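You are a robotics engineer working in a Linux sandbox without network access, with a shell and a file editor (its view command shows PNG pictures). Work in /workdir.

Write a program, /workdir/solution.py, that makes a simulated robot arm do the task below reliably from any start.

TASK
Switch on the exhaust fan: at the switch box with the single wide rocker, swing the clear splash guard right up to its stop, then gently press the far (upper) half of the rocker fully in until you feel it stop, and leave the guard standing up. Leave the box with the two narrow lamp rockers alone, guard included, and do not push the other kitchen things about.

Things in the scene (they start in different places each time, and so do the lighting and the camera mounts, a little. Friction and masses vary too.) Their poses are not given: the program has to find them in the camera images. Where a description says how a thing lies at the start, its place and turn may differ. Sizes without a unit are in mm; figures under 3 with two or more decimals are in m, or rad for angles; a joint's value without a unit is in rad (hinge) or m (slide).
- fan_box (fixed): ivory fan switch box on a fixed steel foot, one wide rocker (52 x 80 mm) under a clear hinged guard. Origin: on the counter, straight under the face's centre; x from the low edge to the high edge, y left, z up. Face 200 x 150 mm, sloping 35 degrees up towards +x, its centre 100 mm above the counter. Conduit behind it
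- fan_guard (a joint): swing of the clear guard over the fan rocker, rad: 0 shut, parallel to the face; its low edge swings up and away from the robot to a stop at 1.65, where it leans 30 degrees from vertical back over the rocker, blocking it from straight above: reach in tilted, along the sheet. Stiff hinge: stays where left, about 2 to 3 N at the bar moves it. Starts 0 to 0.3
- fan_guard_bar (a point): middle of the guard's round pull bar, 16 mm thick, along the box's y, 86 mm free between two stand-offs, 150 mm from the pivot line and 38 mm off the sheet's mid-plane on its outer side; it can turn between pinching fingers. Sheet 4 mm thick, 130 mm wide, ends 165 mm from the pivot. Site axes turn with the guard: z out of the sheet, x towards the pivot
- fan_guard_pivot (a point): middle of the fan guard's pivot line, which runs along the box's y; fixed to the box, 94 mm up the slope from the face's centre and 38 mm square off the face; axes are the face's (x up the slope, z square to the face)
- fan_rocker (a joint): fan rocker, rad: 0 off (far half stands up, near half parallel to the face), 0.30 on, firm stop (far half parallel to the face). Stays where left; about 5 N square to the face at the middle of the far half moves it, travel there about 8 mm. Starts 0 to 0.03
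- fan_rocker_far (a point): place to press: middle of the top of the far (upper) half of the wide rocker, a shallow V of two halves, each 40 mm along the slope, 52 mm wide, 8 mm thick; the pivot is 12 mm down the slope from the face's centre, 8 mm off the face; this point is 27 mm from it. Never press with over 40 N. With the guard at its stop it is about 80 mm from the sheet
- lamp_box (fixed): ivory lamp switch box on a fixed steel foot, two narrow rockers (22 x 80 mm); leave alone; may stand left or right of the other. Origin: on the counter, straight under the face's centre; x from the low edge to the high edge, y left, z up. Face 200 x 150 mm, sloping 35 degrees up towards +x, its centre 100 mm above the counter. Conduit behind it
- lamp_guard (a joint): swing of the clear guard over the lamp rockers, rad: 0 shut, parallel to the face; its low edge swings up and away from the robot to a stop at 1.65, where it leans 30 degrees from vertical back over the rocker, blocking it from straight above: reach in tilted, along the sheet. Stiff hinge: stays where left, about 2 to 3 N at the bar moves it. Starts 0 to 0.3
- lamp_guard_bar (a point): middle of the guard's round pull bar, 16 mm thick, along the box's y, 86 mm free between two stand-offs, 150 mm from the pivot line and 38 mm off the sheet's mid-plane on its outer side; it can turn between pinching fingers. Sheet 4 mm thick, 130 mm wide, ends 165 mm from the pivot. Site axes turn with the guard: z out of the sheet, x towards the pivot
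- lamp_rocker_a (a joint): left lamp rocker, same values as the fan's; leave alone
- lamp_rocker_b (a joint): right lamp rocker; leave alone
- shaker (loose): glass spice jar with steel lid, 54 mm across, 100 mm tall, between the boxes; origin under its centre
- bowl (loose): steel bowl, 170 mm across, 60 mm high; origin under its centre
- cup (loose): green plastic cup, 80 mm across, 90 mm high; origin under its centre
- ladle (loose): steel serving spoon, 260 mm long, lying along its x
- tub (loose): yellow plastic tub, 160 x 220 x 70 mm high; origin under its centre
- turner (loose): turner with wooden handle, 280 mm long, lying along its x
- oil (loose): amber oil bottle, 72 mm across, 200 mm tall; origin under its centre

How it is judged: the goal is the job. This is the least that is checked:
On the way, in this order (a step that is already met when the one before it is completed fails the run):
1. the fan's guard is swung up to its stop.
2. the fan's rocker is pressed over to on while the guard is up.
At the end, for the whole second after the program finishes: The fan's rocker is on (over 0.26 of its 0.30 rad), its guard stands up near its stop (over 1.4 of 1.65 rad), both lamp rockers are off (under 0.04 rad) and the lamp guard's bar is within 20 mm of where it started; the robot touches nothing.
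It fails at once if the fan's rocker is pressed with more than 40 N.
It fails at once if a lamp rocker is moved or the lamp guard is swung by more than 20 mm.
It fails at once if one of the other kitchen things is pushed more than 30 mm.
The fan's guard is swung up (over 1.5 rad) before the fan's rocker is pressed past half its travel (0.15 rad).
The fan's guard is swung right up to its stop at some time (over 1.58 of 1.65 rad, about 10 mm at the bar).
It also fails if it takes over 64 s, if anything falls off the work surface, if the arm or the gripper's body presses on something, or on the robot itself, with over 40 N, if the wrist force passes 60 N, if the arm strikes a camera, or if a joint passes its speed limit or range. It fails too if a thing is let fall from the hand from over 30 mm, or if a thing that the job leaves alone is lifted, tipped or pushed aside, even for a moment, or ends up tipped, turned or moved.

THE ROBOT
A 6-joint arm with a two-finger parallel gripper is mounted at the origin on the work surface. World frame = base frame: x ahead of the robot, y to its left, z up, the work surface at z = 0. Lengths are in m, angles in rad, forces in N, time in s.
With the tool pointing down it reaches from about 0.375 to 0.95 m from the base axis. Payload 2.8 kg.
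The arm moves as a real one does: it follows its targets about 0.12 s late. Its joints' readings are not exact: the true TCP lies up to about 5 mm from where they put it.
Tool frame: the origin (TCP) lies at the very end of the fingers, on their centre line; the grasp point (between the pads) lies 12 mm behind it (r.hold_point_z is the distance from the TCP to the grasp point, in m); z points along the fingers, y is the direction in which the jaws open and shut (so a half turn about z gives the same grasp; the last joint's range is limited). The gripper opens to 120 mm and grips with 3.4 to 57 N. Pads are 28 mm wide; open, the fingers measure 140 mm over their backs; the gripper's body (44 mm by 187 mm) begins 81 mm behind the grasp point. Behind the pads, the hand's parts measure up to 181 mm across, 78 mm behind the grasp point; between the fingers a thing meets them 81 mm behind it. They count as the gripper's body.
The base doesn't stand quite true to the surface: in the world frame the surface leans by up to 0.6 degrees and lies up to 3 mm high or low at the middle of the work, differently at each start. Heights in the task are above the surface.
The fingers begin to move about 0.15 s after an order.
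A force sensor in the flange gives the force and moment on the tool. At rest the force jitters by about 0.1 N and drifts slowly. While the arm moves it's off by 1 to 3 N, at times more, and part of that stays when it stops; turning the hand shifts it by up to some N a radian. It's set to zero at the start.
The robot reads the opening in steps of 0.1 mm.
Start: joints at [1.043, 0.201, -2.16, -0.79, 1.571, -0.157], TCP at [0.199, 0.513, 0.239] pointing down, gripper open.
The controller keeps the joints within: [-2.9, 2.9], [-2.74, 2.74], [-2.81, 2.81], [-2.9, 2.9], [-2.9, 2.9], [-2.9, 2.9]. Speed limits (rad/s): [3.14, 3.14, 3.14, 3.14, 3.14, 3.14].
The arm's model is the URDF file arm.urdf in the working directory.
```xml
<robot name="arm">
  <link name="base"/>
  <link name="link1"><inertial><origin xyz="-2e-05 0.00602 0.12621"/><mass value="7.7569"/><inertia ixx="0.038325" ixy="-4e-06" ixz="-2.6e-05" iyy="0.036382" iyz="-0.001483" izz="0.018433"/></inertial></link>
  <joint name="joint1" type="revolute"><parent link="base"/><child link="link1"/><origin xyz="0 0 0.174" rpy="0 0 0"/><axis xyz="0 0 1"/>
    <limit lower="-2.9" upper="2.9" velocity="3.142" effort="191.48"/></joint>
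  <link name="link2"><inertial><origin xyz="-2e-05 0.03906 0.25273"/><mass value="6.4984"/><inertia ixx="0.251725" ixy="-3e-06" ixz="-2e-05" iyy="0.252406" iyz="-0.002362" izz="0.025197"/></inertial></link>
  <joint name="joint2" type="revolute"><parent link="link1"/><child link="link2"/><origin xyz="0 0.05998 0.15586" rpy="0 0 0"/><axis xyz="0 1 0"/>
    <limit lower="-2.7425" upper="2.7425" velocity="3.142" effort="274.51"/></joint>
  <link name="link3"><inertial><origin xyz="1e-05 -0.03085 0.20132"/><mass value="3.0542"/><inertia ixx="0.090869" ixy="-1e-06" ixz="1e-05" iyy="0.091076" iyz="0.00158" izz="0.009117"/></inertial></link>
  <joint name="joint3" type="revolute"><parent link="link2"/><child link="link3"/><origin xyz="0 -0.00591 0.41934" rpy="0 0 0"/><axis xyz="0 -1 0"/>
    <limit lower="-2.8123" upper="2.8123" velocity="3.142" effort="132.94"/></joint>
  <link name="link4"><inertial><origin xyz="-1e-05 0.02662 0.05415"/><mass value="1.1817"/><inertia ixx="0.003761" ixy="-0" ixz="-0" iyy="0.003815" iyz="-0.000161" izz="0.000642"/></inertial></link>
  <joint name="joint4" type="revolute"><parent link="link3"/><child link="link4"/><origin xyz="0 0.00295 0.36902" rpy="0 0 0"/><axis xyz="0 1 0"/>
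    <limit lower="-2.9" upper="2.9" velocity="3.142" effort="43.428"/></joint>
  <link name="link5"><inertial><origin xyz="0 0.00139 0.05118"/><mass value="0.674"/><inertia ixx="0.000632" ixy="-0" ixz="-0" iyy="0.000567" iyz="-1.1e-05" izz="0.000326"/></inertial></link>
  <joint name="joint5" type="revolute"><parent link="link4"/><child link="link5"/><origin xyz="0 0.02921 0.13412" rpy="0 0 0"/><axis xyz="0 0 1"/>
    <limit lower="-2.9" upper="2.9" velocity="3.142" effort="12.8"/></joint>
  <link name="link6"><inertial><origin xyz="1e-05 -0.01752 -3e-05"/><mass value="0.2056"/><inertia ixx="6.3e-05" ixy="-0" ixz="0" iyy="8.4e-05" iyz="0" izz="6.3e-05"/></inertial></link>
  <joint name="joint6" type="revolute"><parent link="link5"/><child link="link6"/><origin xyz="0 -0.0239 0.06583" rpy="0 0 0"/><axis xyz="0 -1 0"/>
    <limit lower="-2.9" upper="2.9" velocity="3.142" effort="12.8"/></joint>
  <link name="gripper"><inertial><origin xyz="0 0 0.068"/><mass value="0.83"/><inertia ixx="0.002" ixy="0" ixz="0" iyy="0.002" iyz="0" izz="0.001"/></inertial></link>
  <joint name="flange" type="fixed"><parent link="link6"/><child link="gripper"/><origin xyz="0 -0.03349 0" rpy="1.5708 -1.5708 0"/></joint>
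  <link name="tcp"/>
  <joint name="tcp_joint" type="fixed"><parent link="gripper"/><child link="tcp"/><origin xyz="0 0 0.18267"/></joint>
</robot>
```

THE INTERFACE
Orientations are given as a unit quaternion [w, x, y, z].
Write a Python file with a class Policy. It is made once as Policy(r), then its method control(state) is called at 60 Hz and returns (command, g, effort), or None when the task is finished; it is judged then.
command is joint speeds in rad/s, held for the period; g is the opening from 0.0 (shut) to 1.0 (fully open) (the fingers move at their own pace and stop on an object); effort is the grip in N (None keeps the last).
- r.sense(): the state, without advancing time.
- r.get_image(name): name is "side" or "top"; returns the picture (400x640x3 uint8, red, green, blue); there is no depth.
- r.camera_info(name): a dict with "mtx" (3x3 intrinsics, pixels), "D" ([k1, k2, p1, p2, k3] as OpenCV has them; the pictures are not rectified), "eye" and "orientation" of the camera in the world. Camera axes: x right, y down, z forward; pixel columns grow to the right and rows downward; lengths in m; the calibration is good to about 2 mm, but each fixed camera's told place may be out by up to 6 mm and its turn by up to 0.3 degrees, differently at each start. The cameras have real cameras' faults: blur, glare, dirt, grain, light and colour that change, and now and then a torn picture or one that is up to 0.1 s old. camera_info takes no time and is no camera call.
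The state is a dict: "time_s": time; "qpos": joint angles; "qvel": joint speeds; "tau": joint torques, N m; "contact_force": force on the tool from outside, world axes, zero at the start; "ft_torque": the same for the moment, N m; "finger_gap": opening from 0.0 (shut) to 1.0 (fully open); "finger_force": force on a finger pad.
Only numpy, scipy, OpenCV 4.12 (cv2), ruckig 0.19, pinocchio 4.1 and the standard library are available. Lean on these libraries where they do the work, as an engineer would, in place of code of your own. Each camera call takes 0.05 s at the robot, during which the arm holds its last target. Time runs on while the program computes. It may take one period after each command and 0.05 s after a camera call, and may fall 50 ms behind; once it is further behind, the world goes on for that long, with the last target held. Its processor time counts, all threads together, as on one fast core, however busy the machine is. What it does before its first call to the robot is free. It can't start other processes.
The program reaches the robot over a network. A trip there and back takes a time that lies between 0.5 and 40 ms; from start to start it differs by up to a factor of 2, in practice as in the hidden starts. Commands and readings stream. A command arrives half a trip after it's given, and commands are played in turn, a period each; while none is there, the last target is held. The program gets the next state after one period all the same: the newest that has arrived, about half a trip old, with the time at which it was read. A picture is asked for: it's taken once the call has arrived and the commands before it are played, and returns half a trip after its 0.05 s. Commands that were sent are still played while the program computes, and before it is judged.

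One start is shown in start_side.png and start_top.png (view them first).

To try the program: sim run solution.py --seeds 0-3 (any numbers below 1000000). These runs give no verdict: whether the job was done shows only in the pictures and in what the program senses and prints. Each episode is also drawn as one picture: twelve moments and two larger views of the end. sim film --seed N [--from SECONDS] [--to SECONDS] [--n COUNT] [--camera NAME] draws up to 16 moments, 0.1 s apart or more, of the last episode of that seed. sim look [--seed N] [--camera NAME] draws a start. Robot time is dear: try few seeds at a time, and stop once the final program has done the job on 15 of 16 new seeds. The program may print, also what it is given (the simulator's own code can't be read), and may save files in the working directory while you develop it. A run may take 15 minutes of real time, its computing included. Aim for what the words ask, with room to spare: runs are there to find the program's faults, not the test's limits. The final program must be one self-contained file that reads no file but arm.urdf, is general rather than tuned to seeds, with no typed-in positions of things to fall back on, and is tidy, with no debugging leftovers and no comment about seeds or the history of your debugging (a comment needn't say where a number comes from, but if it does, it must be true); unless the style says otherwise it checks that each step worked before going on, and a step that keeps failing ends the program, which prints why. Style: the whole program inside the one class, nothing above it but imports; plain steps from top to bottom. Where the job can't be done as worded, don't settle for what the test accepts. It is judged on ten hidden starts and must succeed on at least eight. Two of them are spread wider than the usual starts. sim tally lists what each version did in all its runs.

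View /workdir/start_side.png

View /workdir/start_top.png

```bash
cd /workdir; ls -la; sim --help; cat arm.urdf | head -50; nproc; python3 -V
```

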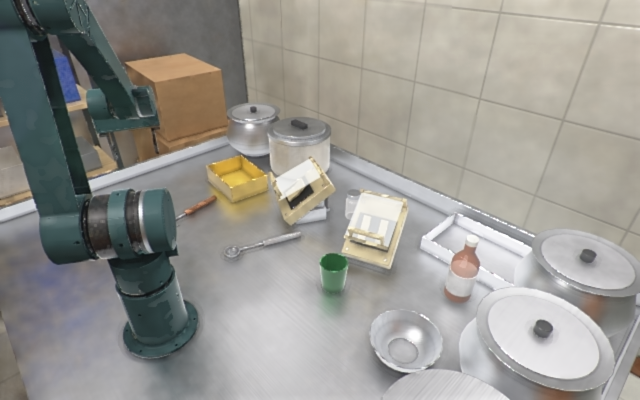

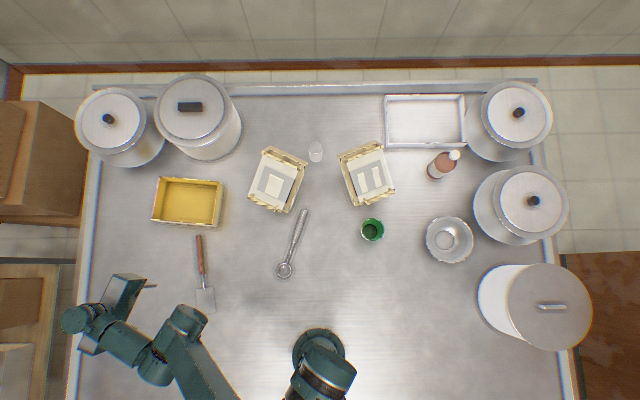

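```text
total 676
drwxr-xr-x  3 agent agent   4096 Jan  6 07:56 .
drwxr-xr-x 23 root  root    4096 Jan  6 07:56 ..
-rw-r--r--  1 agent agent   3051 Jan  1  1970 arm.urdf
drwxr-xr-x  2 agent agent   4096 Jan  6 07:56 pics
-rw-r--r--  1 agent agent 286009 Jan  1  1970 start_side.png
-rw-r--r--  1 agent agent 385375 Jan  1  1970 start_top.png
usage: sim [-h] {run,look,film,tally} ...

positional arguments:
  {run,look,film,tally}

options:
  -h, --help            show this help message and exit
<robot name="arm">
  <link name="base"/>
  <link name="link1"><inertial><origin xyz="-2e-05 0.00602 0.12621"/><mass value="7.7569"/><inertia ixx="0.038325" ixy="-4e-06" ixz="-2.6e-05" iyy="0.036382" iyz="-0.001483" izz="0.018433"/></inertial></link>
  <joint name="joint1" type="revolute"><parent link="base"/><child link="link1"/><origin xyz="0 0 0.174" rpy="0 0 0"/><axis xyz="0 0 1"/>
    <limit lower="-2.9" upper="2.9" velocity="3.142" effort="191.48"/></joint>
  <link name="link2"><inertial><origin xyz="-2e-05 0.03906 0.25273"/><mass value="6.4984"/><inertia ixx="0.251725" ixy="-3e-06" ixz="-2e-05" iyy="0.252406" iyz="-0.002362" izz="0.025197"/></inertial></link>
  <joint name="joint2" type="revolute"><parent link="link1"/><child link="link2"/><origin xyz="0 0.05998 0.15586" rpy="0 0 0"/><axis xyz="0 1 0"/>
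    <limit lower="-2.7425" upper="2.7425" velocity="3.142" effort="274.51"/></joint>
  <link name="link3"><inertial><origin xyz="1e-05 -0.03085 0.20132"/><mass value="3.0542"/><inertia ixx="0.090869" ixy="-1e-06" ixz="1e-05" iyy="0.091076" iyz="0.00158" izz="0.009117"/></inertial></link>
  <joint name="joint3" type="revolute"><parent link="link2"/><child link="link3"/><origin xyz="0 -0.00591 0.41934" rpy="0 0 0"/><axis xyz="0 -1 0"/>
    <limit lower="-2.8123" upper="2.8123" velocity="3.142" effort="132.94"/></joint>
  <link name="link4"><inertial><origin xyz="-1e-05 0.02662 0.05415"/><mass value="1.1817"/><inertia ixx="0.003761" ixy="-0" ixz="-0" iyy="0.003815" iyz="-0.000161" izz="0.000642"/></inertial></link>
  <joint name="joint4" type="revolute"><parent link="link3"/><child link="link4"/><origin xyz="0 0.00295 0.36902" rpy="0 0 0"/><axis xyz="0 1 0"/>
    <limit lower="-2.9" upper="2.9" velocity="3.142" effort="43.428"/></joint>
  <link name="link5"><inertial><origin xyz="0 0.00139 0.05118"/><mass value="0.674"/><inertia ixx="0.000632" ixy="-0" ixz="-0" iyy="0.000567" iyz="-1.1e-05" izz="0.000326"/></inertial></link>
  <joint name="joint5" type="revolute"><parent link="link4"/><child link="link5"/><origin xyz="0 0.02921 0.13412" rpy="0 0 0"/><axis xyz="0 0 1"/>
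    <limit lower="-2.9" upper="2.9" velocity="3.142" effort="12.8"/></joint>
  <link name="link6"><inertial><origin xyz="1e-05 -0.01752 -3e-05"/><mass value="0.2056"/><inertia ixx="6.3e-05" ixy="-0" ixz="0" iyy="8.4e-05" iyz="0" izz="6.3e-05"/></inertial></link>
  <joint name="joint6" type="revolute"><parent link="link5"/><child link="link6"/><origin xyz="0 -0.0239 0.06583" rpy="0 0 0"/><axis xyz="0 -1 0"/>
    <limit lower="-2.9" upper="2.9" velocity="3.142" effort="12.8"/></joint>
  <link name="gripper"><inertial><origin xyz="0 0 0.068"/><mass value="0.83"/><inertia ixx="0.002" ixy="0" ixz="0" iyy="0.002" iyz="0" izz="0.001"/></inertial></link>
  <joint name="flange" type="fixed"><parent link="link6"/><child link="gripper"/><origin xyz="0 -0.03349 0" rpy="1.5708 -1.5708 0"/></joint>
  <link name="tcp"/>
  <joint name="tcp_joint" type="fixed"><parent link="gripper"/><child link="tcp"/><origin xyz="0 0 0.18267"/></joint>
</robot>4
Python 3.13.15
```

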